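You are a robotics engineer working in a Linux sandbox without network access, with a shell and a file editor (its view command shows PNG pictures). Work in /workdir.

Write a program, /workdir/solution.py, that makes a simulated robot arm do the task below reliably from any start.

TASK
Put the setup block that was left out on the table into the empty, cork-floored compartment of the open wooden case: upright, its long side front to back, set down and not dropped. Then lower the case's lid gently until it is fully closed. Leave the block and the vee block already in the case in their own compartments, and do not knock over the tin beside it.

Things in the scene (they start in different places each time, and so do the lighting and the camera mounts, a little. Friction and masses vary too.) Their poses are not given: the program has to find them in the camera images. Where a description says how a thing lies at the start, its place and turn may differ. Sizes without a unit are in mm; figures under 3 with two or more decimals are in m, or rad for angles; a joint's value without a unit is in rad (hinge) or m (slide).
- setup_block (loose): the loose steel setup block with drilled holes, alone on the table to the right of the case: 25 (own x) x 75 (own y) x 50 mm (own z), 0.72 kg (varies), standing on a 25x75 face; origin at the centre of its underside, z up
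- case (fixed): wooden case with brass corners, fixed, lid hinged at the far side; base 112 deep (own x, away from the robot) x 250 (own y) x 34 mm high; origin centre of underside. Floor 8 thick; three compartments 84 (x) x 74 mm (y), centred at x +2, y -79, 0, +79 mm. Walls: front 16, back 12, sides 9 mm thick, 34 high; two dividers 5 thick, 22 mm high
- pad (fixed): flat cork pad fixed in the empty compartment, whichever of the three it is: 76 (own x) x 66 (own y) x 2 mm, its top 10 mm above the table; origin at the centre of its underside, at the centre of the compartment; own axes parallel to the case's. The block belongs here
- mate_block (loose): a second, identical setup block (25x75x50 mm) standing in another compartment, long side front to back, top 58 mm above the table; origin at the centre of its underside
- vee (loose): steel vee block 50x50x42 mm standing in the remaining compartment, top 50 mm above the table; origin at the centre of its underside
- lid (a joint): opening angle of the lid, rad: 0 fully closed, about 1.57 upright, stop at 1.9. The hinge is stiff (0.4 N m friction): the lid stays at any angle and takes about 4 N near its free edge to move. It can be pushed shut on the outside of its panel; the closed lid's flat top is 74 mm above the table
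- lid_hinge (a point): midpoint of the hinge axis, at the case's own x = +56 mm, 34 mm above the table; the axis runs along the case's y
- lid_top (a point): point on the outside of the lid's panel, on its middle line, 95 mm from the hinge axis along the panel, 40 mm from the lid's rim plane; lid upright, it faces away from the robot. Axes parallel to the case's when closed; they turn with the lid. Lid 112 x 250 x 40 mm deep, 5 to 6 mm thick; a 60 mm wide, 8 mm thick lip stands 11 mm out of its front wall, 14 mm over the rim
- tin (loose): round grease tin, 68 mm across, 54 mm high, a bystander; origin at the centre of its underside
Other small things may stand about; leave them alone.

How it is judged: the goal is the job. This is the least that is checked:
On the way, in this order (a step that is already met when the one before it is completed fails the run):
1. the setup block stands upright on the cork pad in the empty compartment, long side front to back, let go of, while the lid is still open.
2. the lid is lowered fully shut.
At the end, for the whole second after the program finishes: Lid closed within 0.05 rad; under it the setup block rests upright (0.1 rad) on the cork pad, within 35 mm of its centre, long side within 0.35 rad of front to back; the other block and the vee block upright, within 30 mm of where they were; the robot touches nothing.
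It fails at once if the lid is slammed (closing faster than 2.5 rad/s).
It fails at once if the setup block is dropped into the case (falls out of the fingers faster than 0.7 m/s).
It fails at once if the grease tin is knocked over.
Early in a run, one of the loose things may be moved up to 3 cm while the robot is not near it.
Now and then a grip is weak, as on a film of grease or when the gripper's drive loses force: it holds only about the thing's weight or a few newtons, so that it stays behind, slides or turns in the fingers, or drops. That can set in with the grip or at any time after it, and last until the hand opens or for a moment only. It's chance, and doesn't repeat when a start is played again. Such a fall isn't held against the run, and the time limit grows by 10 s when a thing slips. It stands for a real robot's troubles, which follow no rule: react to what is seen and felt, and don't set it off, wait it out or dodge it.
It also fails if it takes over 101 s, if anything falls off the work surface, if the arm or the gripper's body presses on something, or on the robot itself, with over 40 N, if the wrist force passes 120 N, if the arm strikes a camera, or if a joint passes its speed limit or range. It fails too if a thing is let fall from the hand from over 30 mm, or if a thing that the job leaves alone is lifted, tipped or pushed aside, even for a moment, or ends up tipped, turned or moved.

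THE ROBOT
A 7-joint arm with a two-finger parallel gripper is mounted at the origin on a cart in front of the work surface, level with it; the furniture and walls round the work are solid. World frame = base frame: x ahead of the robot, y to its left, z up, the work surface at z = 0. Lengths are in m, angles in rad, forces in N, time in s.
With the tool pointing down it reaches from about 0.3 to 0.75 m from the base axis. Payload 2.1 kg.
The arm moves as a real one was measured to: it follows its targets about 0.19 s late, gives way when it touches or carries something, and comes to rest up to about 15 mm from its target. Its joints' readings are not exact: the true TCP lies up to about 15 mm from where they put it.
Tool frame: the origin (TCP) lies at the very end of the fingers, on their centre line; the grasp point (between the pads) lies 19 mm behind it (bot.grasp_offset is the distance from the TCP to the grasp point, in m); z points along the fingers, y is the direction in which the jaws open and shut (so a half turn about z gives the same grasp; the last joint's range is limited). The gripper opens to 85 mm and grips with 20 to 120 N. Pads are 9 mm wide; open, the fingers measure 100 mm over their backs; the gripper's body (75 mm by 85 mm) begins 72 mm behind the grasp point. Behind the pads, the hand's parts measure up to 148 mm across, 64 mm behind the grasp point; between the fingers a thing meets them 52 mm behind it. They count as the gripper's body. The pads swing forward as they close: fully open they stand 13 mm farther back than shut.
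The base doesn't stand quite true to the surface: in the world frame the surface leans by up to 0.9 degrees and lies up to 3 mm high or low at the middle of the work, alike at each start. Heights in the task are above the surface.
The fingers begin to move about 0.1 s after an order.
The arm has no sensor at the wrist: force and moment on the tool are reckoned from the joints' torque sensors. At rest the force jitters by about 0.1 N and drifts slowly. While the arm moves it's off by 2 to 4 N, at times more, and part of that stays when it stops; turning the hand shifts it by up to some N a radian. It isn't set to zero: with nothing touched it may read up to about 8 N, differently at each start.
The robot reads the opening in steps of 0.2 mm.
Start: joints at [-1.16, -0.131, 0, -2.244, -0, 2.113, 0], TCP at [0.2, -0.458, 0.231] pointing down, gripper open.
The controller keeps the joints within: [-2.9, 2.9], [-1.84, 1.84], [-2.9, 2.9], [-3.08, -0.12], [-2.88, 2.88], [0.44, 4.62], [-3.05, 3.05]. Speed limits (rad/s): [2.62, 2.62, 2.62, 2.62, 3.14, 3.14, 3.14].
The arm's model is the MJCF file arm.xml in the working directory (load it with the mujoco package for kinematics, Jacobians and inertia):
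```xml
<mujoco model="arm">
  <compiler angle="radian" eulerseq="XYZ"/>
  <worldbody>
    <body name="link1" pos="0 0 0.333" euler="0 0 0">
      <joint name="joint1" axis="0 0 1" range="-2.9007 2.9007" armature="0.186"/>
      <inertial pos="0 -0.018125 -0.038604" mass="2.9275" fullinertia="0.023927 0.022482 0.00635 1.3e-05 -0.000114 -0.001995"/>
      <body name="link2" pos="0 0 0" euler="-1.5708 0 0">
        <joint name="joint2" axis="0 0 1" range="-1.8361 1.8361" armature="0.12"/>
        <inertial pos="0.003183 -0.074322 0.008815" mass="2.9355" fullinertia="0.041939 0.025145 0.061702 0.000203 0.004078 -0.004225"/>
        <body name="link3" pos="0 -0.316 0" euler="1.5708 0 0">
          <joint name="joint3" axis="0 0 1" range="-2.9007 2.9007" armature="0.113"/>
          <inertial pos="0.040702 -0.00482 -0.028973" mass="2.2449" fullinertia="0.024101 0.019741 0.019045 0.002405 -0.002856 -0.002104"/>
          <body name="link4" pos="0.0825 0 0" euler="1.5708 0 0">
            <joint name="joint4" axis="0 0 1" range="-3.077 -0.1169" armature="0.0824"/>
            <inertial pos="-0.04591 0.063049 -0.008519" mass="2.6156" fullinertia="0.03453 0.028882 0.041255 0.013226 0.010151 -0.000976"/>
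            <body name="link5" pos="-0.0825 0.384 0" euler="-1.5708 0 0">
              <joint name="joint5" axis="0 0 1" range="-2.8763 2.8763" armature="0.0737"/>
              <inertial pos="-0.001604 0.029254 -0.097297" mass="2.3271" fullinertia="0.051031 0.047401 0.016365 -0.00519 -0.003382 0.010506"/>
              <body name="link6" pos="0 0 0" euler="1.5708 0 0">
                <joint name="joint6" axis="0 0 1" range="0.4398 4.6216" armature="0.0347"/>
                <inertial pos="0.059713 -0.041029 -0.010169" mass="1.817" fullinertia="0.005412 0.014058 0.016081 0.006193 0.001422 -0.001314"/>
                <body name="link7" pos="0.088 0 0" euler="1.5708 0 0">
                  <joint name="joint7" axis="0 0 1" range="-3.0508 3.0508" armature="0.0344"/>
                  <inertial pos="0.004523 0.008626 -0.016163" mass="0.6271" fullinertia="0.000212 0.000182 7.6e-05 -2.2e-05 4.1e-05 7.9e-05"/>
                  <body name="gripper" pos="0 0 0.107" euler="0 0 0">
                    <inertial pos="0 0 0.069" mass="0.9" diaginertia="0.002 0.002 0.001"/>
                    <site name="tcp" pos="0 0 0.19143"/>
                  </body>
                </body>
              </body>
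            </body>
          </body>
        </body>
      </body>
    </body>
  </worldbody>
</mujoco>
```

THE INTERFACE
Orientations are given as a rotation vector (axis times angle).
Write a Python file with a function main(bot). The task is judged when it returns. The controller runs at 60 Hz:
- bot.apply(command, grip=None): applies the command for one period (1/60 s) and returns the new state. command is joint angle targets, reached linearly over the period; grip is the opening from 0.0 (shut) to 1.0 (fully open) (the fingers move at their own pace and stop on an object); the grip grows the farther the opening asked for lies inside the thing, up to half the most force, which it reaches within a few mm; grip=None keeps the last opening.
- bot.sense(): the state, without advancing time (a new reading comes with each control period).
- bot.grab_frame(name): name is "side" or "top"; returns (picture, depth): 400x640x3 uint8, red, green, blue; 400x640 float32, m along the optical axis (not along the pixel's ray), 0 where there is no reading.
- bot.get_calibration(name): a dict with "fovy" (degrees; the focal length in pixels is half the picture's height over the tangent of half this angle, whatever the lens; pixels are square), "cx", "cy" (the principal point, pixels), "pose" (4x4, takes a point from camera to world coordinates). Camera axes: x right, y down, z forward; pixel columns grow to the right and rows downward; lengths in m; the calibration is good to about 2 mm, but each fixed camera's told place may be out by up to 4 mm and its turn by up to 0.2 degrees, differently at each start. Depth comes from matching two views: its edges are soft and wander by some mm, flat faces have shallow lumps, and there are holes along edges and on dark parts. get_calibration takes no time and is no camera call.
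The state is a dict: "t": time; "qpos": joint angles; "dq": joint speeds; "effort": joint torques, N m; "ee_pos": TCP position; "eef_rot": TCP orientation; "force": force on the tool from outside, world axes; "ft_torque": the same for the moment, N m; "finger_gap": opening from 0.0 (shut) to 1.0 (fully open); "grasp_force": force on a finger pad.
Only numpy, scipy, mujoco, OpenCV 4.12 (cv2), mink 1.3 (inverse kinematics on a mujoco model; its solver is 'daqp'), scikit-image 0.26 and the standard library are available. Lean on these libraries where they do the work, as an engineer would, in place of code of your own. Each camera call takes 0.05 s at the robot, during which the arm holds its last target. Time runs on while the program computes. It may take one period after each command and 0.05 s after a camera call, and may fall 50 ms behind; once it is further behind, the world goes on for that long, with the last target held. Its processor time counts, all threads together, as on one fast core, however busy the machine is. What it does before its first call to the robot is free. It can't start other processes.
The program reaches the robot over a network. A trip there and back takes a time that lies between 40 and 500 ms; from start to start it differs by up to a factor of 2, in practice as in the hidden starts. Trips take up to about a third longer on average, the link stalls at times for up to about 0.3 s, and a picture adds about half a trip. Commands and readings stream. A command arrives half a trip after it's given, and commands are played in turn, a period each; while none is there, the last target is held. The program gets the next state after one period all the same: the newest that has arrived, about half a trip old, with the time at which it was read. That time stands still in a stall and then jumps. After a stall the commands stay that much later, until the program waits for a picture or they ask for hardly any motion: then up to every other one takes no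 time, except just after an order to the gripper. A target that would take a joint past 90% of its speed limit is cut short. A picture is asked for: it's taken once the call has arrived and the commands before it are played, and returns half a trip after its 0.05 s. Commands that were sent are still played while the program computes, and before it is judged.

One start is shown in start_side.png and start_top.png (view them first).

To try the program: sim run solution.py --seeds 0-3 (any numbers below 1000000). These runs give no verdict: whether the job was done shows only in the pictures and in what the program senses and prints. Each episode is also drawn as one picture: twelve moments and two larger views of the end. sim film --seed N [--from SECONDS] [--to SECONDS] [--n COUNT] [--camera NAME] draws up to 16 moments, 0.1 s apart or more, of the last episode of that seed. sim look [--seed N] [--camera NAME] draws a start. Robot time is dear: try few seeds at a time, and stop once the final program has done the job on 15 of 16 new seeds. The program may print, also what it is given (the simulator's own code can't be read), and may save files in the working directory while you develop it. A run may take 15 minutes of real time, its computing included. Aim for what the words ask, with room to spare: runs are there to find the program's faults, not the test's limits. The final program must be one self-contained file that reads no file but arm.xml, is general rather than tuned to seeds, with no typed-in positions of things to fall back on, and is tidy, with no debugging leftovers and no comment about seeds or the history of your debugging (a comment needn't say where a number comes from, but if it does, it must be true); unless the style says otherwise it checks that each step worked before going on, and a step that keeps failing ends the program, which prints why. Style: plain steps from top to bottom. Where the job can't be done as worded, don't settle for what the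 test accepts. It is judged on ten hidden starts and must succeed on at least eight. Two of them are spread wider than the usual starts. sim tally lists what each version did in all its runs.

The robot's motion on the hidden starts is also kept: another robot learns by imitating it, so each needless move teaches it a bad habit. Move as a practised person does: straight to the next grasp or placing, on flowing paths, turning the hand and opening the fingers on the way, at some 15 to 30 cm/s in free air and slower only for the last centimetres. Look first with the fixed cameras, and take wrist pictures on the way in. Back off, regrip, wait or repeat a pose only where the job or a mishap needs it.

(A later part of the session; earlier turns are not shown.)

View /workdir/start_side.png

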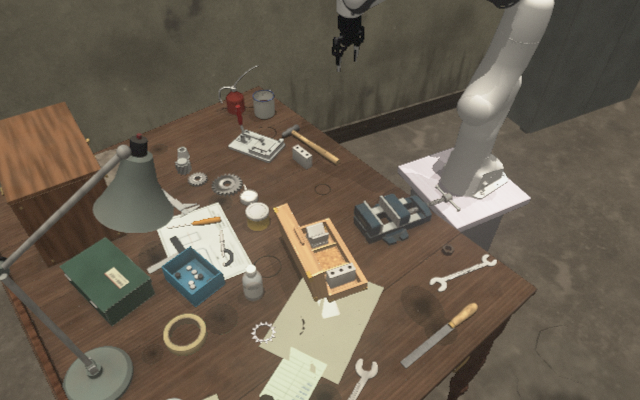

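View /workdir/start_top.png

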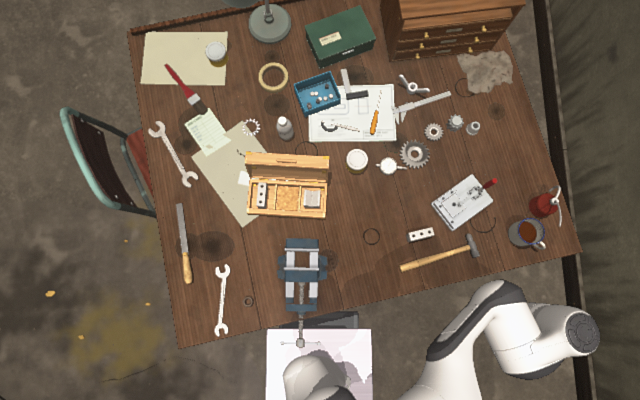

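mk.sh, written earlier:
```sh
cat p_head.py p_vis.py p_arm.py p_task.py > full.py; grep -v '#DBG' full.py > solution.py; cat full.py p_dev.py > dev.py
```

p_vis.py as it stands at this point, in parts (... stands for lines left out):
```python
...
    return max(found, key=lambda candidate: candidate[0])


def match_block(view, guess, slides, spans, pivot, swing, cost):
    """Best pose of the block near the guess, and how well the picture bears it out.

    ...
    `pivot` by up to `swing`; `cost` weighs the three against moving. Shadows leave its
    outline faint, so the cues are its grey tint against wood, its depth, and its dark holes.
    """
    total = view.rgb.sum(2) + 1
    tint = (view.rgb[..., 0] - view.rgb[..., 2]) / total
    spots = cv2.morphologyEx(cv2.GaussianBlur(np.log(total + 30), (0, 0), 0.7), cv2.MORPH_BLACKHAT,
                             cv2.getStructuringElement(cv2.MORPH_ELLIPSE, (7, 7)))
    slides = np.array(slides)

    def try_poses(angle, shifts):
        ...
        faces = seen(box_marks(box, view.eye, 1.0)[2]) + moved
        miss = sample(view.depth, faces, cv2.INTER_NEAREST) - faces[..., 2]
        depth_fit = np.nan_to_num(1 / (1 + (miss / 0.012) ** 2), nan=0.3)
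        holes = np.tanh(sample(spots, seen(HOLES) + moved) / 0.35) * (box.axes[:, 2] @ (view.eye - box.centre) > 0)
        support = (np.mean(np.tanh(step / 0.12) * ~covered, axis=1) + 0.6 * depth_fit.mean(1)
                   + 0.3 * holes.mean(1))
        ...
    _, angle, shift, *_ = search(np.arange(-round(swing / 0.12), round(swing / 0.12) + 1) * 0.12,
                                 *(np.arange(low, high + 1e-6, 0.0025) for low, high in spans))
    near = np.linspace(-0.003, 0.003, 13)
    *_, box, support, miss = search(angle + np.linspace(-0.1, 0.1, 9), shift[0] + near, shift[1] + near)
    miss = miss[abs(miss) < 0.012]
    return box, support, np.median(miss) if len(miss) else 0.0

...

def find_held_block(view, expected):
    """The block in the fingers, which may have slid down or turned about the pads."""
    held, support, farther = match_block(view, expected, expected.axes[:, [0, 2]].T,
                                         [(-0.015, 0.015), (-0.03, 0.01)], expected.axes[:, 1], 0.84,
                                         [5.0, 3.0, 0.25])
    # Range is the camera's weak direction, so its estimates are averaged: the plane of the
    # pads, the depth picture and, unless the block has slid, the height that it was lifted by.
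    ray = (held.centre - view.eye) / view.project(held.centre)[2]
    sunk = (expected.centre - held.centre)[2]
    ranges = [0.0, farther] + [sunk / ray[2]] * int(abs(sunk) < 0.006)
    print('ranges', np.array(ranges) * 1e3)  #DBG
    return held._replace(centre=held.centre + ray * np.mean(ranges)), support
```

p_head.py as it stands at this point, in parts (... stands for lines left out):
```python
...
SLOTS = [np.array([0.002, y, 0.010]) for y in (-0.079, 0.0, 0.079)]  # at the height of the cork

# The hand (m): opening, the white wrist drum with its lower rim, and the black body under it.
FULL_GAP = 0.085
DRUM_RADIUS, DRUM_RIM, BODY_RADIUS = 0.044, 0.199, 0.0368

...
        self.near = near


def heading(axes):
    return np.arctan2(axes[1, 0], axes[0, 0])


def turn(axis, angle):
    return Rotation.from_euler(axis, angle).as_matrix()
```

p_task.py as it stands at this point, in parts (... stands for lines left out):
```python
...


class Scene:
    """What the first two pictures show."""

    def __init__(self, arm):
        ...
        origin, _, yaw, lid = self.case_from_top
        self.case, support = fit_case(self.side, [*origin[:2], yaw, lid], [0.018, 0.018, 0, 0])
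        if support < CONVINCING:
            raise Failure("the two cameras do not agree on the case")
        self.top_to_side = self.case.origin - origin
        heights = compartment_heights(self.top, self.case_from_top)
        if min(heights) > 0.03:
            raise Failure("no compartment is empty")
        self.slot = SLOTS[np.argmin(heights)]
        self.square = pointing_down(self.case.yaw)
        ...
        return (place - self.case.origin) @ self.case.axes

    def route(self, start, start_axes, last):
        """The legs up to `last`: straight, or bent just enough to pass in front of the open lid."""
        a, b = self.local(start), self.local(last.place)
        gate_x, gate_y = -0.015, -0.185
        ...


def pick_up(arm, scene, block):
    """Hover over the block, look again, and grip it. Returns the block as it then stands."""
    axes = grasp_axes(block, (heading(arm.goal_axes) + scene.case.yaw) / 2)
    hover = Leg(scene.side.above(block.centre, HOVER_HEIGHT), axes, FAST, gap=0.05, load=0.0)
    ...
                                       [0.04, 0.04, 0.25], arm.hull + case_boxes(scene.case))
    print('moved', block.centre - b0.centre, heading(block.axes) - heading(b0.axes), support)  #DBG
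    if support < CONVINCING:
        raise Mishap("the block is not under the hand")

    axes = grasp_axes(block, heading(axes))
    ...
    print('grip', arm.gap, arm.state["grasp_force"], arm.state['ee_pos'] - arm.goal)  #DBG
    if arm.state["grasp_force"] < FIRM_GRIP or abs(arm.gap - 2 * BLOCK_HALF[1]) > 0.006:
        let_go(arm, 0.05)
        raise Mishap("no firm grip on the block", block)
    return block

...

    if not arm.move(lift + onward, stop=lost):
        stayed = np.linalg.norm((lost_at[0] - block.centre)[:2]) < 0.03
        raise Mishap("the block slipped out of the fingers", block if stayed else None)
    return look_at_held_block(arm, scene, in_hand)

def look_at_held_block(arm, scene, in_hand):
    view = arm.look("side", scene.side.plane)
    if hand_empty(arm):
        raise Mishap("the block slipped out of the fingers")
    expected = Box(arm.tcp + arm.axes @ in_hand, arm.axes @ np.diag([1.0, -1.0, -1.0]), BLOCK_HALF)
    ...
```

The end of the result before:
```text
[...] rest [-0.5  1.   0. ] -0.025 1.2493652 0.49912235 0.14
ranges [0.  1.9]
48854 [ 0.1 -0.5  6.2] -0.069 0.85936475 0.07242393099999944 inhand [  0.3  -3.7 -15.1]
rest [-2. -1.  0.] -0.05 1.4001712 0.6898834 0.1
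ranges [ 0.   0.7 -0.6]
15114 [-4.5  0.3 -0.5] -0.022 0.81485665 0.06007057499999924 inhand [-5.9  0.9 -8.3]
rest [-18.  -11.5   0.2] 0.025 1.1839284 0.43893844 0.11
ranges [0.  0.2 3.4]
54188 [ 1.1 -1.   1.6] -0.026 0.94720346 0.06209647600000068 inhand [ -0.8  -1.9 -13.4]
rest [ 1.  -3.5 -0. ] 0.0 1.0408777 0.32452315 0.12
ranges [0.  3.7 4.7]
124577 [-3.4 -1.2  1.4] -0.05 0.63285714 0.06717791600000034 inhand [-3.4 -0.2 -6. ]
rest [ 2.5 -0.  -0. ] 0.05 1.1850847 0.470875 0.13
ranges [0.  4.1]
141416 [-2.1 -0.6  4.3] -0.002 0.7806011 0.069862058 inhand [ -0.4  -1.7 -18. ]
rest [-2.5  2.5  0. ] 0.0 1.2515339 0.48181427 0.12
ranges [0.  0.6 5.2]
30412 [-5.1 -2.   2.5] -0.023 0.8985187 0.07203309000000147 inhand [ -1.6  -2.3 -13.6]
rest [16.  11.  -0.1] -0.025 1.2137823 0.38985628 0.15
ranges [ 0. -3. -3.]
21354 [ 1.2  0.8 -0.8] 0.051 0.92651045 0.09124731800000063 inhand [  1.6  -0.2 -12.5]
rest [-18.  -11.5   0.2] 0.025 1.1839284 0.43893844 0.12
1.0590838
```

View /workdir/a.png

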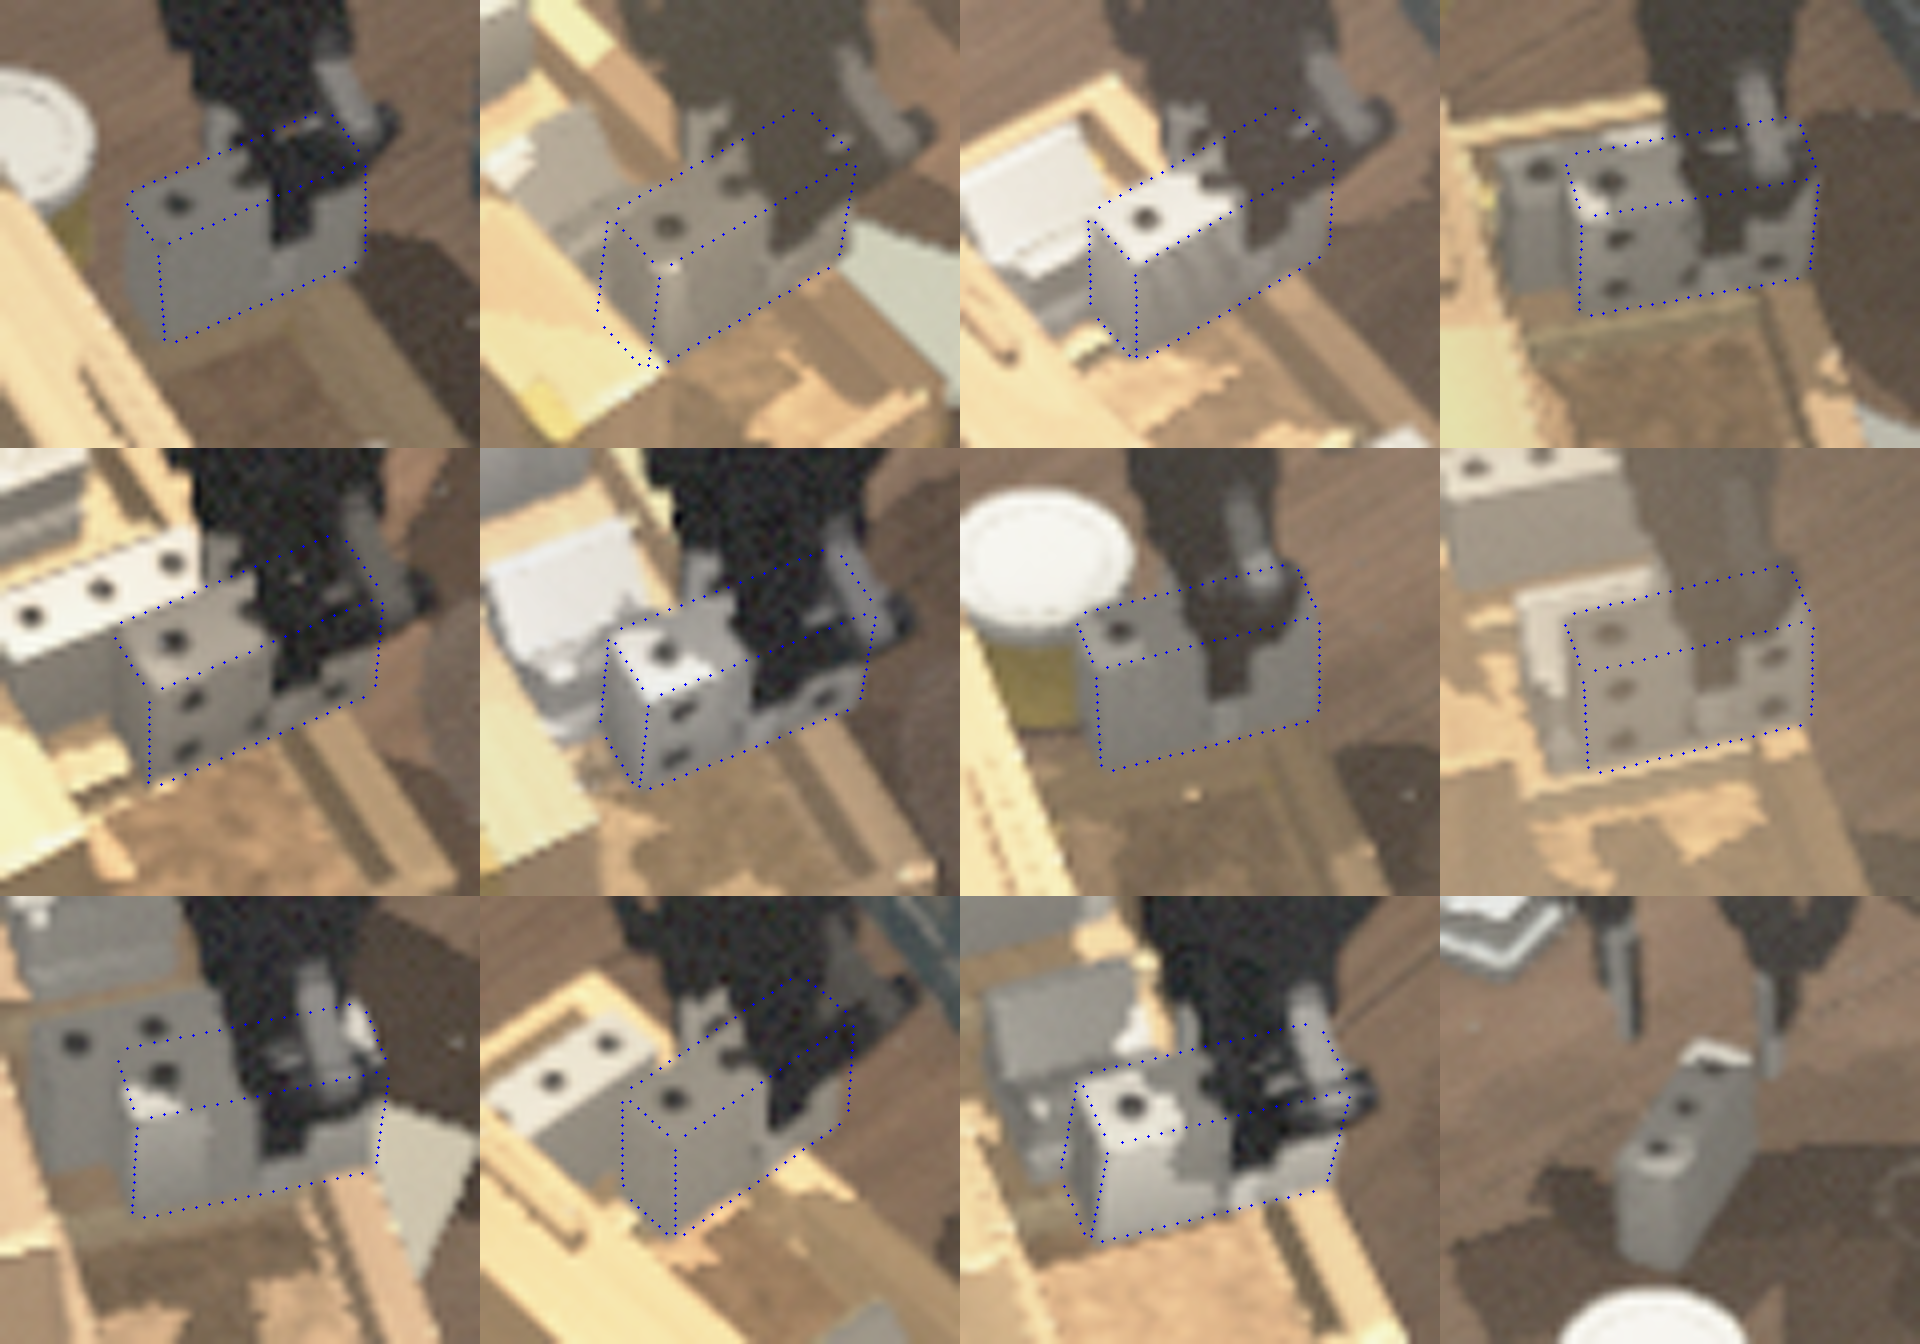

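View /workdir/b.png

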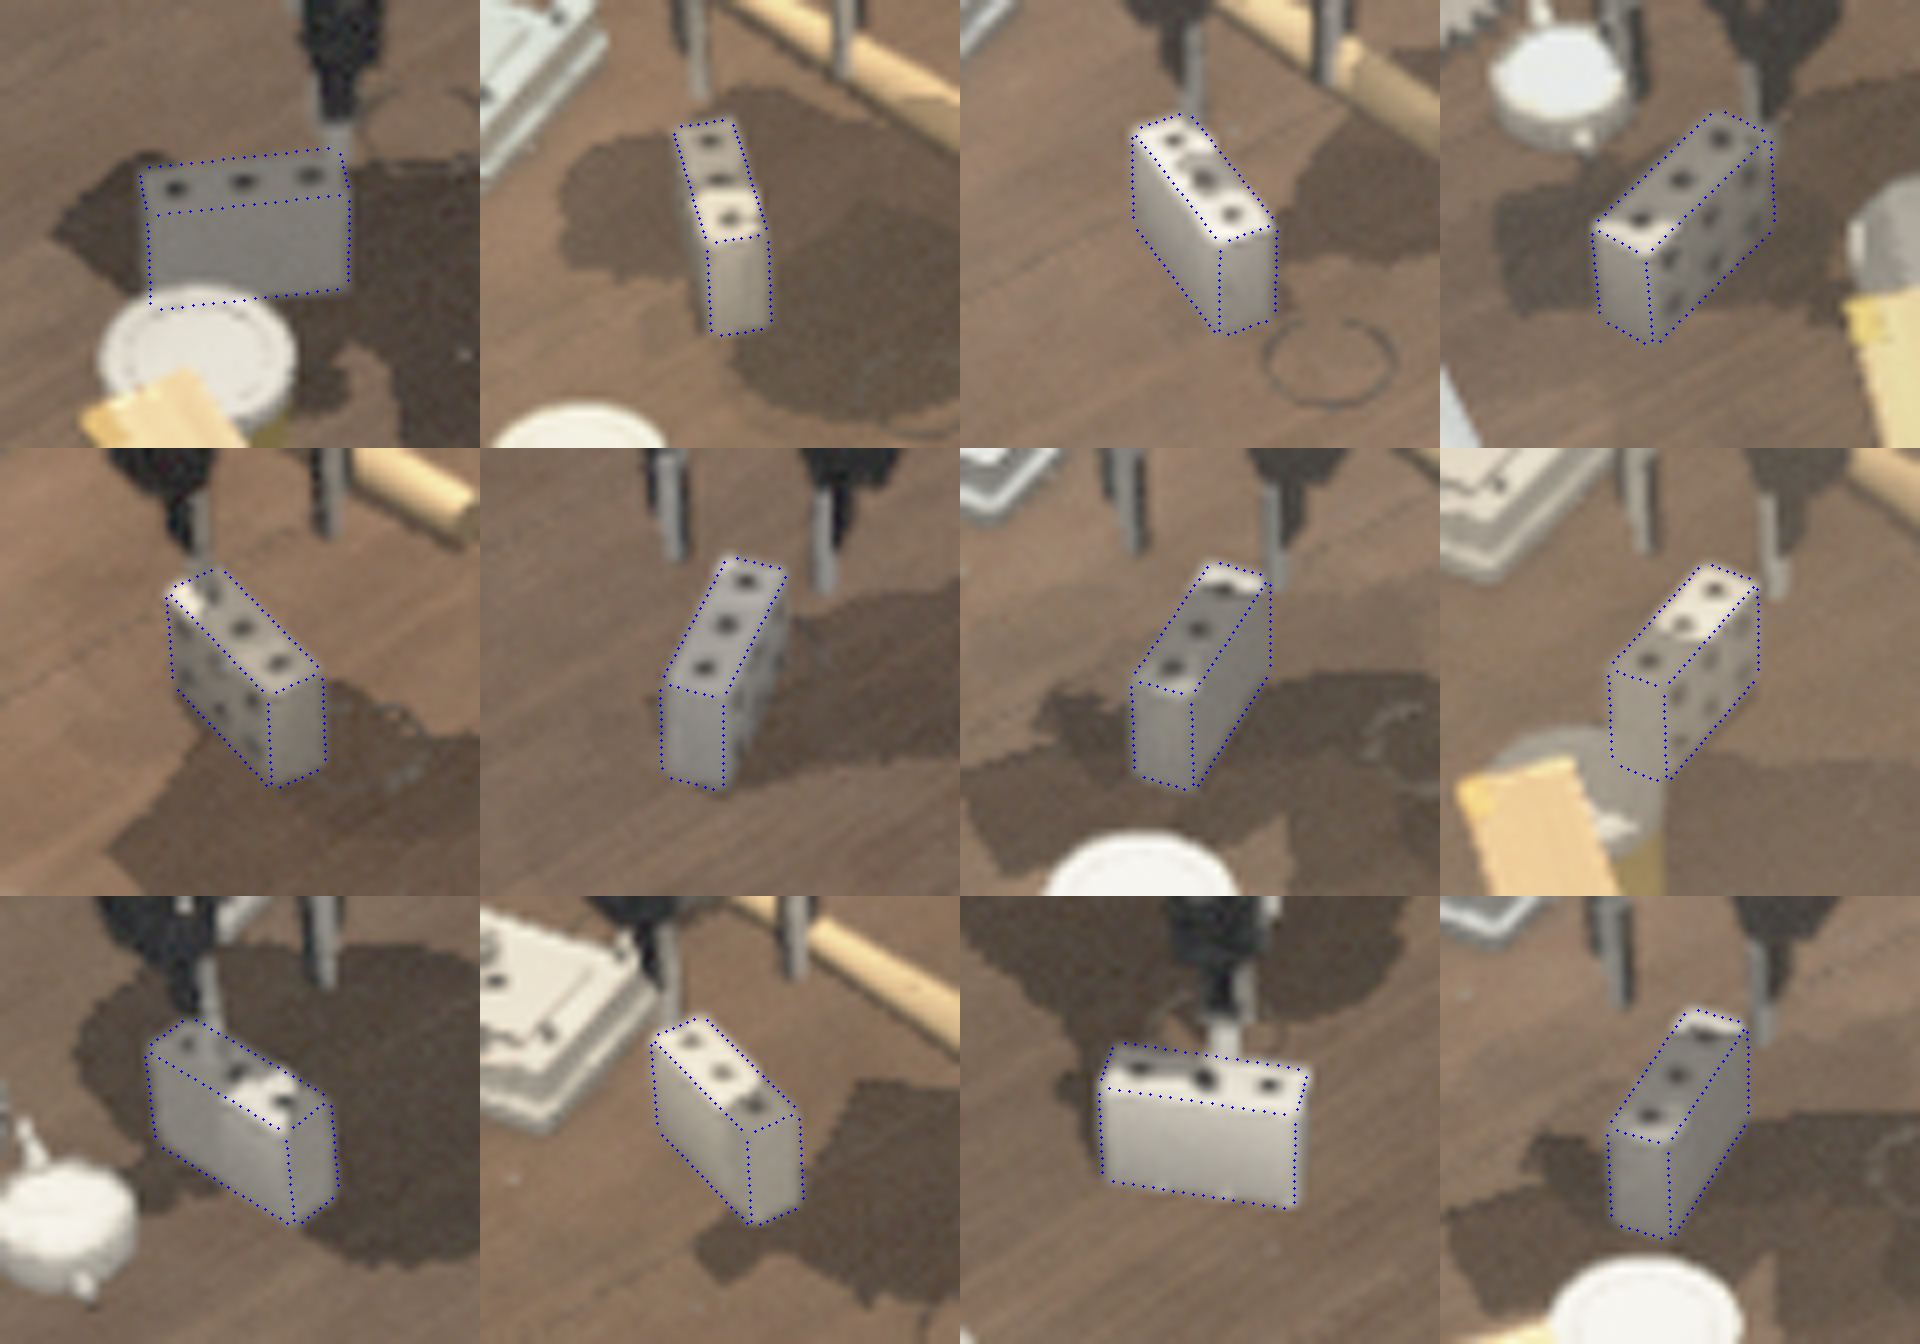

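```bash
cd /workdir; python - <<'E'
s=open('p_vis.py').read()
s=s.replace('''def match_block(''','''def dark_spots(view):
    """How much darker each pixel is than its close surroundings, from 0 to 1."""
    brightness = cv2.GaussianBlur(np.log(view.rgb.sum(2) + 30), (0, 0), 0.7)
    disc = cv2.getStructuringElement(cv2.MORPH_ELLIPSE, (7, 7))
    return np.tanh(cv2.morphologyEx(brightness, cv2.MORPH_BLACKHAT, disc) / 0.35)


def match_block(''')
s=s.replace('''    total = view.rgb.sum(2) + 1
    tint = (view.rgb[..., 0] - view.rgb[..., 2]) / total
    spots = cv2.morphologyEx(cv2.GaussianBlur(np.log(total + 30), (0, 0), 0.7), cv2.MORPH_BLACKHAT,
                             cv2.getStructuringElement(cv2.MORPH_ELLIPSE, (7, 7)))
''','''    tint = (view.rgb[..., 0] - view.rgb[..., 2]) / (view.rgb.sum(2) + 1)
    spots = dark_spots(view)
''')
s=s.replace("np.tanh(sample(spots, seen(HOLES) + moved) / 0.35) *","sample(spots, seen(HOLES) + moved) *")
s=s.replace('''    *_, box, support, miss = search(angle + np.linspace(-0.1, 0.1, 9), shift[0] + near, shift[1] + near)
''','''    angles = angle + np.linspace(-0.1, 0.1, 9) if swing else [0.0]
    *_, box, support, miss = search(angles, shift[0] + near, shift[1] + near)
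''')
s=s.replace('''    held, support, farther = match_block(view, expected, expected.axes[:, [0, 2]].T,
                                         [(-0.015, 0.015), (-0.03, 0.01)], expected.axes[:, 1], 0.84,
                                         [5.0, 3.0, 0.25])
''','''    for swing in (0.84, 0.0):  # a turn too small to measure is taken to be none
        held, support, farther = match_block(view, expected, expected.axes[:, [0, 2]].T,
                                             [(-0.015, 0.015), (-0.03, 0.01)], expected.axes[:, 1],
                                             swing, [5.0, 3.0, 0.25])
        if abs(held.axes[:, 0] @ expected.axes[:, 2]) > 0.12:
            break
''')
s=s.replace("int(abs(sunk) < 0.006)","int(sunk < 0.007)")
s+='''def holes_up(view, block):
    """The same block, with z out of the face that has the three holes."""
    flipped = block._replace(axes=block.axes * [1, -1, -1])
    near, far = sorted((block, flipped), key=lambda box: (box.centre - view.eye) @ box.axes[:, 2])
    pixels = view.project(near.centre + HOLES @ near.axes.T)[:, :2]
    wiggle = np.array(list(itertools.product((-0.7, 0, 0.7), repeat=2)))[:, None]
    print('holes', sample(dark_spots(view), pixels + wiggle).mean(1).max())  #DBG
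    return near if sample(dark_spots(view), pixels + wiggle).mean(1).max() > 0.35 else far


'''
open('p_vis.py','w').write(s)
s=open('p_head.py').read()
s=s.replace('''def heading(''','''def turn(axis, angle):
    return Rotation.from_euler(axis, angle).as_matrix()


def heading(''')
s=s[:s.rindex('def turn(')]
open('p_head.py','w').write(s)
E
cat > p_task.py <<'E'
# ---------------------------------------------------------------- the scene

FAST, NEAR, SLOW = 0.27, 0.13, 0.05  # m/s
GRIP_HEIGHT, HOVER_HEIGHT, CARRY_HEIGHT = 0.016, 0.088, 0.105  # of the fingertips
FIRM_GRIP = 35.0  # N
EDGES_AGREE = 0.25  # least support for a fit of the case or the hand
UPRIGHT, FLAT, ON_END = np.eye(3), turn("x", np.pi / 2), turn("y", -np.pi / 2)


class Scene:
    """What the first two pictures show."""

    def __init__(self, arm):
        self.lookout = Leg(arm.tcp, arm.axes, FAST)  # here the arm hides nothing from the cameras
        self.top, self.side = arm.look("top"), arm.look("side")
        from_top = find_case(self.top)
        self.case, support = fit_case(self.side, [*from_top.origin[:2], from_top.yaw, from_top.lid],
                                      [0.018, 0.018, 0, 0])
        if support < EDGES_AGREE:
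            raise Failure("the two cameras do not agree on the case")
        self.top_to_side = self.case.origin - from_top.origin
        heights = compartment_heights(self.top, from_top)
        if min(heights) > 0.03:
            raise Failure("no compartment is empty")
        self.slot = SLOTS[np.argmin(heights)]
        self.square = pointing_down(self.case.yaw)
        self.block = self.find_block(self.top, [UPRIGHT], lambda points: self.local(points)[..., 1] < -0.13)
        self.note_obstacles(self.top, self.block)
        print('case', self.case.origin, self.case.yaw, self.case.lid, support, self.slot)  #DBG

    def world(self, *local):
        return self.case.origin + self.case.axes @ np.hstack(local)

    def local(self, place):
        return (place - self.case.origin) @ self.case.axes

    def find_block(self, top, attitudes, allowed):
        found = [(*find_block(top, attitude, allowed), attitude) for attitude in attitudes]
        score, xy, yaw, attitude = max(found, key=lambda candidate: candidate[0])
        if score < 0.45:
            raise Failure("the block is nowhere on the open table")
        guess = Box(top.above(xy, abs(attitude[2]) @ BLOCK_HALF), turn("z", yaw) @ attitude, BLOCK_HALF)
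        block, _ = find_resting_block(top, guess, 0.005, 0.12)
        print('block', block.centre, yaw, [round(float(f[0]), 2) for f in found], _)  #DBG
        return block._replace(centre=block.centre + self.top_to_side)

    def note_obstacles(self, top, block):
        """Keep the points of all that stands on the table, but for the block and the arm."""
        points = top.cloud(2).reshape(-1, 3) + self.top_to_side
        height = self.side.height(points)
        self.obstacles = points[(height > 0.014) & (height < 0.22) & (points[:, 0] > 0.32)
                                & (distance_to(block, points) > 0.014)]

    def room_for(self, boxes):
        return min(distance_to(box, self.obstacles).min() for box in boxes)

    def free_spot(self):
        """The place in easy reach with the most room for the block and a leaning hand."""
        spots = [self.side.above([radius * np.cos(angle), radius * np.sin(angle)])
                 for radius in (0.50, 0.52, 0.54) for angle in np.linspace(-0.75, 0.0, 20)]
        height = self.side.height(self.obstacles)
        return max(spots, key=lambda spot: np.min(
            np.linalg.norm((self.obstacles - spot)[:, :2], axis=1) - 1.2 * height))

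    def route(self, start, start_axes, last):
        """The legs up to `last`: straight, or bent just enough to pass in front of the open lid."""
        gate_x, gate_y = -0.015, -0.185
        outer, inner = sorted((self.local(start), self.local(last.place)), key=lambda p: p[1])
        crossing = np.interp(gate_y, [outer[1], inner[1]], [outer[0], inner[0]])
        if inner[1] < -0.125 or outer[1] > -0.125 or crossing < gate_x:
            return [last]
        gate = self.world(gate_x, gate_y, max(inner[2], CARRY_HEIGHT))
        shares = [np.linalg.norm(gate - last.place), np.linalg.norm(gate - start)]
        axes = Rotation.from_matrix([start_axes, last.axes]).mean(shares).as_matrix()
        return [last._replace(place=gate, axes=axes), last]


def distance_to(box, points):
    return np.linalg.norm(np.maximum(abs((points - box.centre) @ box.axes) - box.half, 0), axis=1)


# ---------------------------------------------------------------- small actions

def nearer_way_round(axes, preferred):
    """A half turn about the fingers gives the same grasp; take the one with less turning."""
    return max((axes, axes * [-1, -1, 1]), key=lambda option: np.trace(option.T @ preferred))


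def rise(arm, scene, height, speed=0.2):
    """A leg straight up to at least the given height."""
    return Leg(scene.side.above(arm.aim, max(height, scene.side.height(arm.aim))), arm.goal_axes, speed)


def look_at_hand(arm, scene):
    """Take a side picture and correct the hand's place by it."""
    view = arm.look("side", scene.side.plane)
    offset, support = find_hand(view, arm.state["ee_pos"], arm.axes)
    print('hand', offset, support)  #DBG
    if support > EDGES_AGREE:
        arm.offset = offset
    return view


def grip(arm, width):
    """Shut the fingers on something this wide. If they do not hold it firmly, open them again."""
    opening, arm.gap_order = arm.gap_order, 0.0
    arm.hold(lambda: arm.gap < width + 0.002 or arm.state["grasp_force"] > FIRM_GRIP, 1.5)
    firm = arm.hold(lambda: arm.state["grasp_force"] > FIRM_GRIP, 0.45)
    print('grip', arm.gap, arm.state["grasp_force"], arm.state['ee_pos'] - arm.goal)  #DBG
    if firm and abs(arm.gap - width) < 0.006:
        return True
    let_go(arm, opening)
    return False


def let_go(arm, gap):
    wide_enough = min(arm.gap + 0.005, gap - 0.002)
    arm.gap_order, arm.load_order = gap, 0.0
    arm.hold(lambda: arm.gap > wide_enough, 1.5)


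def hand_empty(arm):
    return arm.gap < 0.018


def check_still_held(arm):
    if hand_empty(arm):
        raise Mishap("the block slipped out of the fingers")


# ---------------------------------------------------------------- the steps of the job

def pick_up(arm, scene, block):
    """Hover over the block, look again, and grip it. Returns the block as it then stands."""
    halfway = Rotation.from_matrix([arm.goal_axes, scene.square]).mean().as_matrix()
    axes = nearer_way_round(pointing_down(heading(block.axes)), halfway)
    hover = Leg(scene.side.above(block.centre, HOVER_HEIGHT), axes, FAST, gap=0.05, load=0.0)
    arm.move(scene.route(arm.aim, arm.goal_axes, hover))

    view = look_at_hand(arm, scene)
    b0 = block  #DBG
    block = block._replace(centre=view.above(block.centre, BLOCK_HALF[2]))
    block, support = find_resting_block(view, block, 0.04, 0.24)
    print('moved', block.centre - b0.centre, heading(block.axes) - heading(b0.axes), support)  #DBG
    if support < 0.75:
        raise Mishap("the block is not under the hand")

    axes = nearer_way_round(pointing_down(heading(block.axes)), axes)
    arm.move([Leg(view.above(block.centre, 0.066), axes, NEAR),
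              Leg(view.above(block.centre, GRIP_HEIGHT), axes, NEAR)], blend=0.4)
    if not grip(arm, 2 * BLOCK_HALF[1]) and not grip(arm, 2 * BLOCK_HALF[1]):
        arm.move([rise(arm, scene, HOVER_HEIGHT)])
        raise Mishap("no firm grip on the block", near=block)
    return block


def carry(arm, scene, block):
    """Bring the block over its compartment. Returns how it should hang, in the hand's frame."""
    in_hand = Box((block.centre - arm.tcp) @ arm.axes * [1, 0, 1], pointing_down(0), BLOCK_HALF)
    hover = Leg(scene.world(scene.slot[:2], CARRY_HEIGHT), scene.square, FAST)
    onward = scene.route(arm.aim, arm.goal_axes, hover)
    way = (onward[0].place - arm.aim)[:2]
    clear = arm.aim[:2] + 0.025 * way / np.linalg.norm(way)
    lift = [rise(arm, scene, 0.065)._replace(load=BLOCK_WEIGHT),
            Leg(scene.side.above(clear, CARRY_HEIGHT), arm.goal_axes, FAST)]
    last_held = [arm.tcp]

    def lost():
        if arm.state["grasp_force"] > 1 and not hand_empty(arm):
            last_held[0] = arm.tcp
        return hand_empty(arm)

    if not arm.move(lift + onward, stop=lost):
        stayed = np.linalg.norm((last_held[0] - block.centre)[:2]) < 0.02
        raise Mishap("the block slipped out of the fingers", near=block if stayed else None)
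    return in_hand


def look_at_held_block(arm, scene, in_hand):
    """Measure how the block really hangs, in the hand's frame."""
    old_offset = arm.offset
    view = look_at_hand(arm, scene)
    check_still_held(arm)
    tcp = arm.tcp + UP * (old_offset - arm.offset)[2]  # heights count from where it was gripped
    expected = Box(tcp + arm.axes @ in_hand.centre, arm.axes @ in_hand.axes, BLOCK_HALF)
    held, support = find_held_block(view, expected)
    print('held-exp', held.centre - expected.centre, 'in hand', (held.centre - arm.tcp) @ arm.axes, support, 'pitch', held.axes[2, 0])  #DBG
    if support < 0.4:
        held = expected
    return Box((held.centre - arm.tcp) @ arm.axes, arm.axes.T @ held.axes, BLOCK_HALF)


def set_down(arm, scene, in_hand):
    """Lower the block onto the cork and let go. If it meets the rim, look again and aim off."""
    x = scene.slot[0]
    for _ in range(4):
        in_hand = look_at_held_block(arm, scene, in_hand)
        axes = turn("z", scene.case.yaw) @ in_hand.axes.T
        if not -0.13 < -axes[:, 2] @ -scene.case.axes[:, 0] < 0.6:  # the hand would lean on the lid
            block = put_on_table(arm, scene, in_hand, turn("z", scene.case.yaw))
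            raise Mishap("the block turned in the fingers", near=block)
        sole = in_hand.centre - in_hand.axes[:, 2] * BLOCK_HALF[2]

        def leg(height, speed):
            return Leg(scene.world(x, scene.slot[1], height) - axes @ sole, axes, speed)

        def inside():
            return scene.local(arm.tcp + arm.axes @ sole)[2] < 0.021

        free = arm.state
        arm.move([leg(0.062, 0.1), leg(0.042, 0.08), leg(0.007, SLOW)], blend=0.4,
                 stop=lambda: hand_empty(arm))
        arm.hold(lambda: inside() or hand_empty(arm), 1.0)
        check_still_held(arm)
        if inside():
            arm.load_order = 0.0
            arm.hold(lambda: arm.state["force"][2] > free["force"][2] + 4, 0.6)
            print('set', scene.local(arm.tcp + arm.axes @ sole) - scene.slot, arm.state['force'][2] - free['force'][2])  #DBG
            let_go(arm, 0.04)
            return

        # The moment about the flange tells which end of the block has met the rim.
        force, moment = ((arm.state[key] - free[key]) @ scene.case.axes for key in ("force", "ft_torque"))
        lever = (-moment[1] - (FLANGE + sole[2]) * force[0]) / max(force[2], 3.0)
        print(f"the block touched down early, {1000 * lever:+.0f} mm from its middle")
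        x -= 0.0035 * np.clip(lever / 0.025, -1, 1)
        arm.move([rise(arm, scene, CARRY_HEIGHT, NEAR)], steer=False)
    raise Failure("the block keeps catching on the rim")


def block_is_seated(arm, scene):
    """Rise out of the case and check that the block stands in it. One perched on the rim is eased in."""
    for _ in range(3):
        arm.move([rise(arm, scene, 0.075)._replace(load=0.0),
                  rise(arm, scene, 0.165, FAST)._replace(axes=scene.square, gap=0.0)], steer=False, blend=0.4)
        view = arm.look("side", scene.side.plane)
        points = view.cloud().reshape(-1, 3)
        points = points[(abs(scene.local(points) - [*scene.slot[:2], 0.07]) < [0.04, 0.03, 0.028]).all(1)]
        lid = case_boxes(scene.case)[1]
        points = scene.local(points[~hidden(points, view.eye, [lid._replace(half=lid.half + 0.008)])])
        if len(points) < 30:
            return False
        top = np.percentile(points[:, 2], 85)
        print('seat', len(points), top, np.median(points, 0) - scene.slot)  #DBG
        if top < 0.067:
            return top > 0.052

        print("the block is perched on the rim")
        front_is_high = np.median(points[points[:, 2] > top, 0]) < np.median(points[:, 0])
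        y = np.median(points[points[:, 2] > top - 0.008, 1])
        arm.move([Leg(scene.world(scene.slot[0], y, HOVER_HEIGHT), scene.square, 0.2, gap=0.048),
                  Leg(scene.world(scene.slot[0], y, 0.045), scene.square, 0.08)])
        if grip(arm, 2 * BLOCK_HALF[1]):
            shift = scene.case.axes[:, 0] * (0.012 if front_is_high else -0.012)
            arm.move([Leg(arm.aim + shift, scene.square, SLOW, load=BLOCK_WEIGHT)], steer=False)
            let_go(arm, 0.04)
    raise Failure("the block stays perched on the rim")


def push_lid(arm, scene, angle):
    """Reach over the lid, draw it down with the shut fingertips, press it home and withdraw."""
    def panel(angle, y, radius=0.088):
        return HINGE + turn("y", angle) @ [-radius, y, 2 * LID_HALF[2]] + [0.0045, 0, 0]

    def lean(local):  # far out, the hand leans back to stay within reach
        return np.clip((np.linalg.norm(scene.world(local)[:2]) - 0.74) / 0.3, 0, 0.35)

    def leg(local, speed):
        return Leg(scene.world(local), turn("z", scene.case.yaw) @ turn("y", -lean(local)) @ pointing_down(0),
                   speed, gap=0.0)

    # Push as near to the hand as the things behind the lid allow.
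    here = scene.local(arm.aim)
    behind = max(panel(angle, 0)[0], panel(angle, 0, 2 * LID_HALF[0])[0]) + 0.022 * np.sin(angle)
    things = scene.local(scene.obstacles)
    things = things[(things[:, 0] > behind - 0.008) & (things[:, 2] > 0.08)]

    def drawback(y):
        gaps = np.linalg.norm(things[:, :2] - [behind, y], axis=1) - 1.5 * np.maximum(things[:, 2] - 0.13, 0)
        return abs(y - np.clip(here[1], -0.05, 0.05)) + 10 * max(0.045 - gaps.min(initial=1.0), 0)

    y = min(np.linspace(-0.09, 0.09, 19), key=drawback)
    behind += 0.03 * lean([behind, y, 0])
    over = 0.11 + 0.072 * np.sin(min(2 * angle, np.pi / 2))
    arm.move([leg([min(0.04, behind), (y + here[1]) / 2, over + 0.003], FAST), leg([behind, y, over], FAST),
              leg([behind, y, panel(angle, y)[2] + 0.002], 0.16),
              *(leg(panel(a, y), 0.1) for a in np.linspace(max(angle - 0.05, 0), 0, 16)),
              leg(panel(0, y) - 0.018 * UP, SLOW)], steer=False)
    print('lid y', y, lean([behind, y, 0]), arm.state['force'])  #DBG
    arm.move([leg(panel(0, y) + 0.08 * UP, 0.2)], steer=False, blend=0.4)


def close_lid(arm, scene):
    angle = scene.case.lid
    for _ in range(3):
        push_lid(arm, scene, angle)
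        view = arm.look("side", scene.side.plane)
        case, _ = max((fit_case(view, [*scene.case.origin[:2], scene.case.yaw, guess], [0, 0, 0, 0.2], arm.hull)
                       for guess in np.arange(0, 1.9, 0.35)), key=lambda result: result[1])
        angle = case.lid
        print('end', angle, _)  #DBG
        if angle < 0.035:
            return
        print(f"the lid is still open by {angle:.2f} rad")
    raise Failure("the lid does not shut")


# ---------------------------------------------------------------- after a mishap

def look_for_block(arm, scene):
    """Get the arm out of the way and find the block, whichever face it has come to rest on."""
    clear = rise(arm, scene, CARRY_HEIGHT + 0.02)._replace(load=0.0)
    arm.move([clear, *scene.route(clear.place, clear.axes, scene.lookout)], steer=False)
    top, side = arm.look("top", scene.top.plane), arm.look("side", scene.side.plane)
    changed = (abs(top.depth - scene.top.depth) > 0.012).astype(np.float32)

    def allowed(points):
        at_first_place = np.linalg.norm((points - scene.block.centre)[..., :2], axis=-1) < 0.06
        on_case = (abs(scene.local(points))[..., :2] < BASE_HALF[:2]).all(-1)
        return ((sample(changed, top.project(points)) > 0.5) | at_first_place) & ~on_case

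    block = scene.find_block(top, [UPRIGHT, FLAT, ON_END], allowed)
    scene.note_obstacles(top, block)
    if abs(block.axes[2, 2]) > 0.9:
        return block._replace(axes=holes_up(top, block._replace(centre=block.centre - scene.top_to_side)).axes)
    return holes_up(side, find_resting_block(side, block, 0.005, 0.0)[0])


def put_on_table(arm, scene, in_hand, block_axes):
    """Set the held block down at a free place, turned as asked. Returns it as it then stands."""
    block = Box(scene.free_spot() + UP * (abs(block_axes[2]) @ BLOCK_HALF), block_axes, BLOCK_HALF)
    axes = block_axes @ in_hand.axes.T
    place = block.centre - axes @ in_hand.centre
    clear = rise(arm, scene, CARRY_HEIGHT)._replace(load=BLOCK_WEIGHT)
    over = Leg(scene.side.above(place, CARRY_HEIGHT), clear.axes, FAST)
    arm.move([clear, *scene.route(clear.place, clear.axes, over), Leg(place + 0.05 * UP, axes, NEAR),
              Leg(place + 0.015 * UP, axes, 0.08), Leg(place - 0.006 * UP, axes, SLOW)],
             stop=lambda: hand_empty(arm))
    check_still_held(arm)
    arm.load_order = 0.0
    free_force = arm.state["force"][2]
    arm.hold(lambda: arm.state["force"][2] > free_force + 6, 0.8)
    let_go(arm, min(arm.gap + 0.025, FULL_GAP))
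    arm.move([rise(arm, scene, CARRY_HEIGHT)], steer=False)
    return block


def roll_over(arm, scene, block):
    """Turn a toppled block by a quarter turn: from its side or its top onto an end, from there upright.

    The hand takes it leaning one way by 45 degrees and sets it down leaning the other way.
    """
    length, across, top = block.axes.T
    if abs(length[2]) > 0.9:
        risers, jaw = [top], across
    else:
        risers, jaw = [length, -length], top if abs(across[2]) > 0.9 else across
    width = 2 * abs(jaw @ block.axes) @ BLOCK_HALF
    options = []
    for riser in risers:
        fingers = -(riser + UP) / np.linalg.norm(riser + UP)
        axes = nearer_way_round(np.column_stack([np.cross(jaw, fingers), jaw, fingers]), arm.goal_axes)
        place = block.centre + 0.4 * scene.side.height(block.centre) * fingers
        wrist_radius = np.linalg.norm((place - 0.3 * fingers)[:2])
        room = min(scene.room_for(hand_boxes(place, axes, width + 0.025)), wrist_radius - 0.27, 0.79 - wrist_radius)
        options.append((room, riser, place, axes))
    room, riser, place, axes = max(options, key=lambda option: option[0])
    quarter_turn = Rotation.from_rotvec(np.cross(riser, UP) * np.pi / 2).as_matrix()
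    print('roll', room, riser, width)  #DBG
    if room < 0.008:  # no room to lean here, so only move it into the open
        axes = nearer_way_round(pointing_down(np.arctan2(jaw[1], jaw[0]) + np.pi / 2), arm.goal_axes)
        place, quarter_turn = block.centre - 0.4 * scene.side.height(block.centre) * UP, np.eye(3)
        if scene.room_for(hand_boxes(place, axes, width + 0.025)) == 0:
            raise Failure("the block has fallen where the fingers cannot get at it")

    over = Leg(scene.side.above(place, 0.14), axes, FAST, gap=width + 0.025)
    arm.move([*scene.route(arm.aim, arm.goal_axes, over), Leg(place, axes, NEAR)])
    if not grip(arm, width):
        raise Mishap("no firm grip on the toppled block")
    in_hand = Box((block.centre - arm.tcp) @ arm.axes * [1, 0, 1], axes.T @ block.axes, BLOCK_HALF)
    put_on_table(arm, scene, in_hand, quarter_turn @ block.axes)


# ---------------------------------------------------------------- the job

def put_block_in_case(arm, scene):
    block = scene.block
    for _ in range(7):
        try:
            block = block or look_for_block(arm, scene)
            if block.axes[2, 2] < 0.9:
                roll_over(arm, scene, block)
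                block = None
                continue
            block = pick_up(arm, scene, block)
            in_hand = carry(arm, scene, block)
            set_down(arm, scene, in_hand)
            block = None
        except Mishap as mishap:
            print(mishap)
            block = mishap.near
        over_slot = np.linalg.norm((scene.local(arm.aim) - scene.slot)[:2]) < 0.05
        if block is None and over_slot and block_is_seated(arm, scene):
            return
    raise Failure("too many mishaps with the block")


def main(bot):
    arm = Arm(bot)
    try:
        scene = Scene(arm)
        put_block_in_case(arm, scene)
        close_lid(arm, scene)
        print("done: the block is in its compartment and the lid is shut")
    except Failure as failure:
        print(f"gave up: {failure}")
E
sed -i 's/^FULL_GAP = 0.085/FULL_GAP, FLANGE = 0.085, 0.191/; s/^# The hand (m): .*/# The hand (m): its opening, its length, the white wrist drum with its lower rim, and the black body./' p_head.py
sed -i 's/if not -0.13 < -axes\[:, 2\] @ -scene.case.axes\[:, 0\] < 0.6:/if not -0.13 < axes[:, 2] @ scene.case.axes[:, 0] < 0.6:/' p_task.py
sh mk.sh; sim run dev.py --seeds 3,8,9,11,12,13 | grep -v drawn
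```

```text
seed 3: ran (19.62 s, 1.46 s of it while the program computed)
  peaks (forces smoothed over 0.04 s; joint_speed as a share of its limit): {'wrist_N': 16.14, 'joint_speed': 0.45}
  printed:
    block [ 0.512  -0.1195  0.0247] 2.792526803190927 [0.72] 1.6298183
    case [0.547  0.1561 0.004 ] 0.03771997440846339 1.6935100553520015 0.6510728487650261 [ 0.002 -0.079  0.01 ]
    hand [-0.0018  0.0063  0.0034] 0.8240225208955508
    moved [ 0.0185 -0.0075  0.0002] 0.0 1.1748512
    grip 0.023111241217798596 60.63562418749996 [-0.0007 -0.0001  0.001 ]
    hand [-0.0002  0.0072  0.0039] 0.6899674825879941
    ranges [ 0.      0.5488 -1.3501]
    held-exp [-0.0014  0.0001 -0.0008] in hand [-0.0008 -0.0002 -0.0067] 0.9667279 pitch 0.0018296317163405303
    set [0.0003 0.0001 0.0001] 9.315188930372575
    seat 251 0.06279491651362787 [-0.0062  0.0048  0.0479]
    lid y -0.049999999999999996 0.0 [-0.0371 -0.2725  4.1085]
    end -0.0021598175076282342 0.4273777807562665
    done: the block is in its compartment and the lid is shut
    log/83903.pkl
seed 8: ran (21.29 s, 1.14 s of it while the program computed)
  peaks (forces smoothed over 0.04 s; joint_speed as a share of its limit): {'wrist_N': 14.17, 'joint_speed': 0.46}
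  printed:
    block [ 0.454  -0.275   0.0232] 1.3962634015954636 [0.85] 1.6964107
    case [ 0.5893  0.1671 -0.0009] 0.14113104937123236 1.6370781323024528 0.5235743396565387 [0.002 0.079 0.01 ]
    hand [-0.0053 -0.0045 -0.0005] 0.6741208158631364
    moved [0.017  0.0035 0.0014] 0.0 1.094597
    grip 0.023111241217798596 61.56945222897775 [ 0.0005 -0.0012  0.0016]
    hand [-0.0033 -0.0045 -0.0022] 0.44275655811751613
    ranges [ 0.     -2.2876 -5.5846]
    held-exp [-0.0035  0.0007 -0.0024] in hand [-0.0044 -0.0012 -0.0068] 0.69651055 pitch 0.0013107806347288878
    set [ 0.0007  0.0007 -0.0002] 18.0641370345216
    seat 226 0.06300018337751624 [-0.0103  0.0058  0.0484]
    lid y 0.05000000000000002 0.0314662747999787 [ 5.1628 -0.2784 15.0571]
    end 0.010317000538662835 0.48403545615999105
    done: the block is in its compartment and the lid is shut
    log/31326.pkl
seed 9: ran (21.67 s, 1.4 s of it while the program computed)
  peaks (forces smoothed over 0.04 s; joint_speed as a share of its limit): {'wrist_N': 15.78, 'joint_speed': 0.5}
  printed:
    block [ 0.442  -0.2435  0.0235] 1.5707963267948966 [0.79] 1.6604391
    case [ 0.5815  0.1461 -0.0051] 0.14330426369886293 1.7515133151426627 0.6496095119735076 [0.002 0.    0.01 ]
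    hand [ 0.0013  0.0037 -0.0077] 0.7287158550447863
    moved [ 0.019   0.0075 -0.0001] 0.02499905655312662 1.2822974
    grip 0.022940046838407495 61.286174049775184 [ 0.0011 -0.0007  0.0016]
    hand [-0.0001  0.0063 -0.0043] 0.5019134784310806
    ranges [ 0.     -0.6402 -1.2844]
    held-exp [-0.0003  0.0003 -0.0005] in hand [-0.001  -0.0003 -0.0035] 0.90238905 pitch -0.00039165941774551156
    set [ 0.0007 -0.0009 -0.0003] 10.431157432888718
    seat 231 0.05974955147399415 [-0.0048  0.0054  0.0452]
    lid y 0.0 0.0021278917111581626 [-9.1224  1.7436 28.4135]
    end -0.0015979779368536374 0.4935327453222154
    done: the block is in its compartment and the lid is shut
    log/61572.pkl
seed 11: ran (20.02 s, 1.19 s of it while the program computed)
  peaks (forces smoothed over 0.04 s; joint_speed as a share of its limit): {'wrist_N': 16.71, 'joint_speed': 0.44}
  printed:
    block [ 0.536  -0.246   0.0201] 1.3962634015954636 [0.82] 1.5657029
    case [0.5869 0.15   0.0023] -0.23305390999848843 1.6379854347693166 0.603254261754391 [ 0.002 -0.079  0.01 ]
    hand [ 0.0048  0.0018 -0.0009] 0.5799636340764583
    moved [-0.0005  0.001   0.0002] 0.0 1.2337449
    grip 0.0234536299765808 46.98235772095359 [0.0006 0.0006 0.0005]
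    hand [0.0055 0.0049 0.0038] 0.60250501860312
    ranges [0.     1.9317 0.6742]
    held-exp [ 0.0007 -0.0008 -0.0001] in hand [ 0.0016  0.0006 -0.0037] 0.8878542 pitch -0.0017731171537407207
    set [ 0.0002 -0.0016 -0.0001] 10.452776506554358
    seat 323 0.06047923905443324 [-0.0009  0.0068  0.0459]
    lid y -0.049999999999999996 0.0 [-0.2587 -0.399  10.5899]
    end -0.021957945681167695 0.5976792874003077
    done: the block is in its compartment and the lid is shut
    log/122938.pkl
seed 12: ran (20.64 s, 0.92 s of it while the program computed)
  peaks (forces smoothed over 0.04 s; joint_speed as a share of its limit): {'wrist_N': 14.34, 'joint_speed': 0.4}
  printed:
    block [ 0.518  -0.2925  0.0262] 0.5235987755982988 [0.87] 1.6559072
    case [0.5179 0.2593 0.0006] -0.16098392474892947 1.758509913932892 0.6787774236585388 [0.002 0.    0.01 ]
    hand [0.0012 0.0076 0.0004] 0.691251684257064
    moved [ 0.0025 -0.0015  0.0015] 0.024999363872948432 1.3483942
    grip 0.0234536299765808 49.28915654250886 [ 0.0006 -0.001   0.0004]
    hand [-0.0029  0.0019 -0.0015] 0.6191463926311974
    ranges [ 0.     -0.2739  2.4994]
    held-exp [-0.0038  0.0002  0.0014] in hand [-0.0038  0.0004 -0.0119] 0.7837349 pitch -0.0008735624207049964
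    set [-0.0001 -0.0036  0.0026] 6.616687439753354
    seat 334 0.06086328591228265 [0.0004 0.0008 0.0471]
    lid y 0.0 0.0 [ 0.0548 -0.9641  9.7291]
    end -0.0035148526362155296 0.58330768016979
    done: the block is in its compartment and the lid is shut
    log/224040.pkl
seed 13: ran (20.72 s, 1.05 s of it while the program computed)
  peaks (forces smoothed over 0.04 s; joint_speed as a share of its limit): {'wrist_N': 12.74, 'joint_speed': 0.41}
  printed:
    block [ 0.563  -0.142   0.0235] 2.617993877991494 [0.72] 1.4984915
    case [0.5503 0.2032 0.0031] -0.12123224895496666 1.6013264495283834 0.5288470168527417 [0.002 0.    0.01 ]
    hand [-0.0039  0.0053  0.0018] 0.677318746114485
    moved [-0.005  -0.026   0.0002] -0.024998074665851355 1.1794019
    grip 0.023111241217798596 61.3308475628628 [-0.0004 -0.0007  0.0016]
    hand [-0.0053  0.0022 -0.0002] 0.7096151415793323
    ranges [ 0.      1.5294 -2.5478]
    held-exp [-0.0004  0.0002 -0.0017] in hand [-0.0004 -0.0002 -0.0076] 0.85161686 pitch 0.00013138841841027124
    set [ 0.0006 -0.0026 -0.0014] 4.059360295843575
    seat 218 0.05777748130087636 [-0.0076  0.0029  0.0441]
    lid y 0.0 0.0 [-3.0262 -2.8312 17.947 ]
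    end -0.011279229519541908 0.5331487434390271
    done: the block is in its compartment and the lid is shut
    log/170256.pkl
6 run
```

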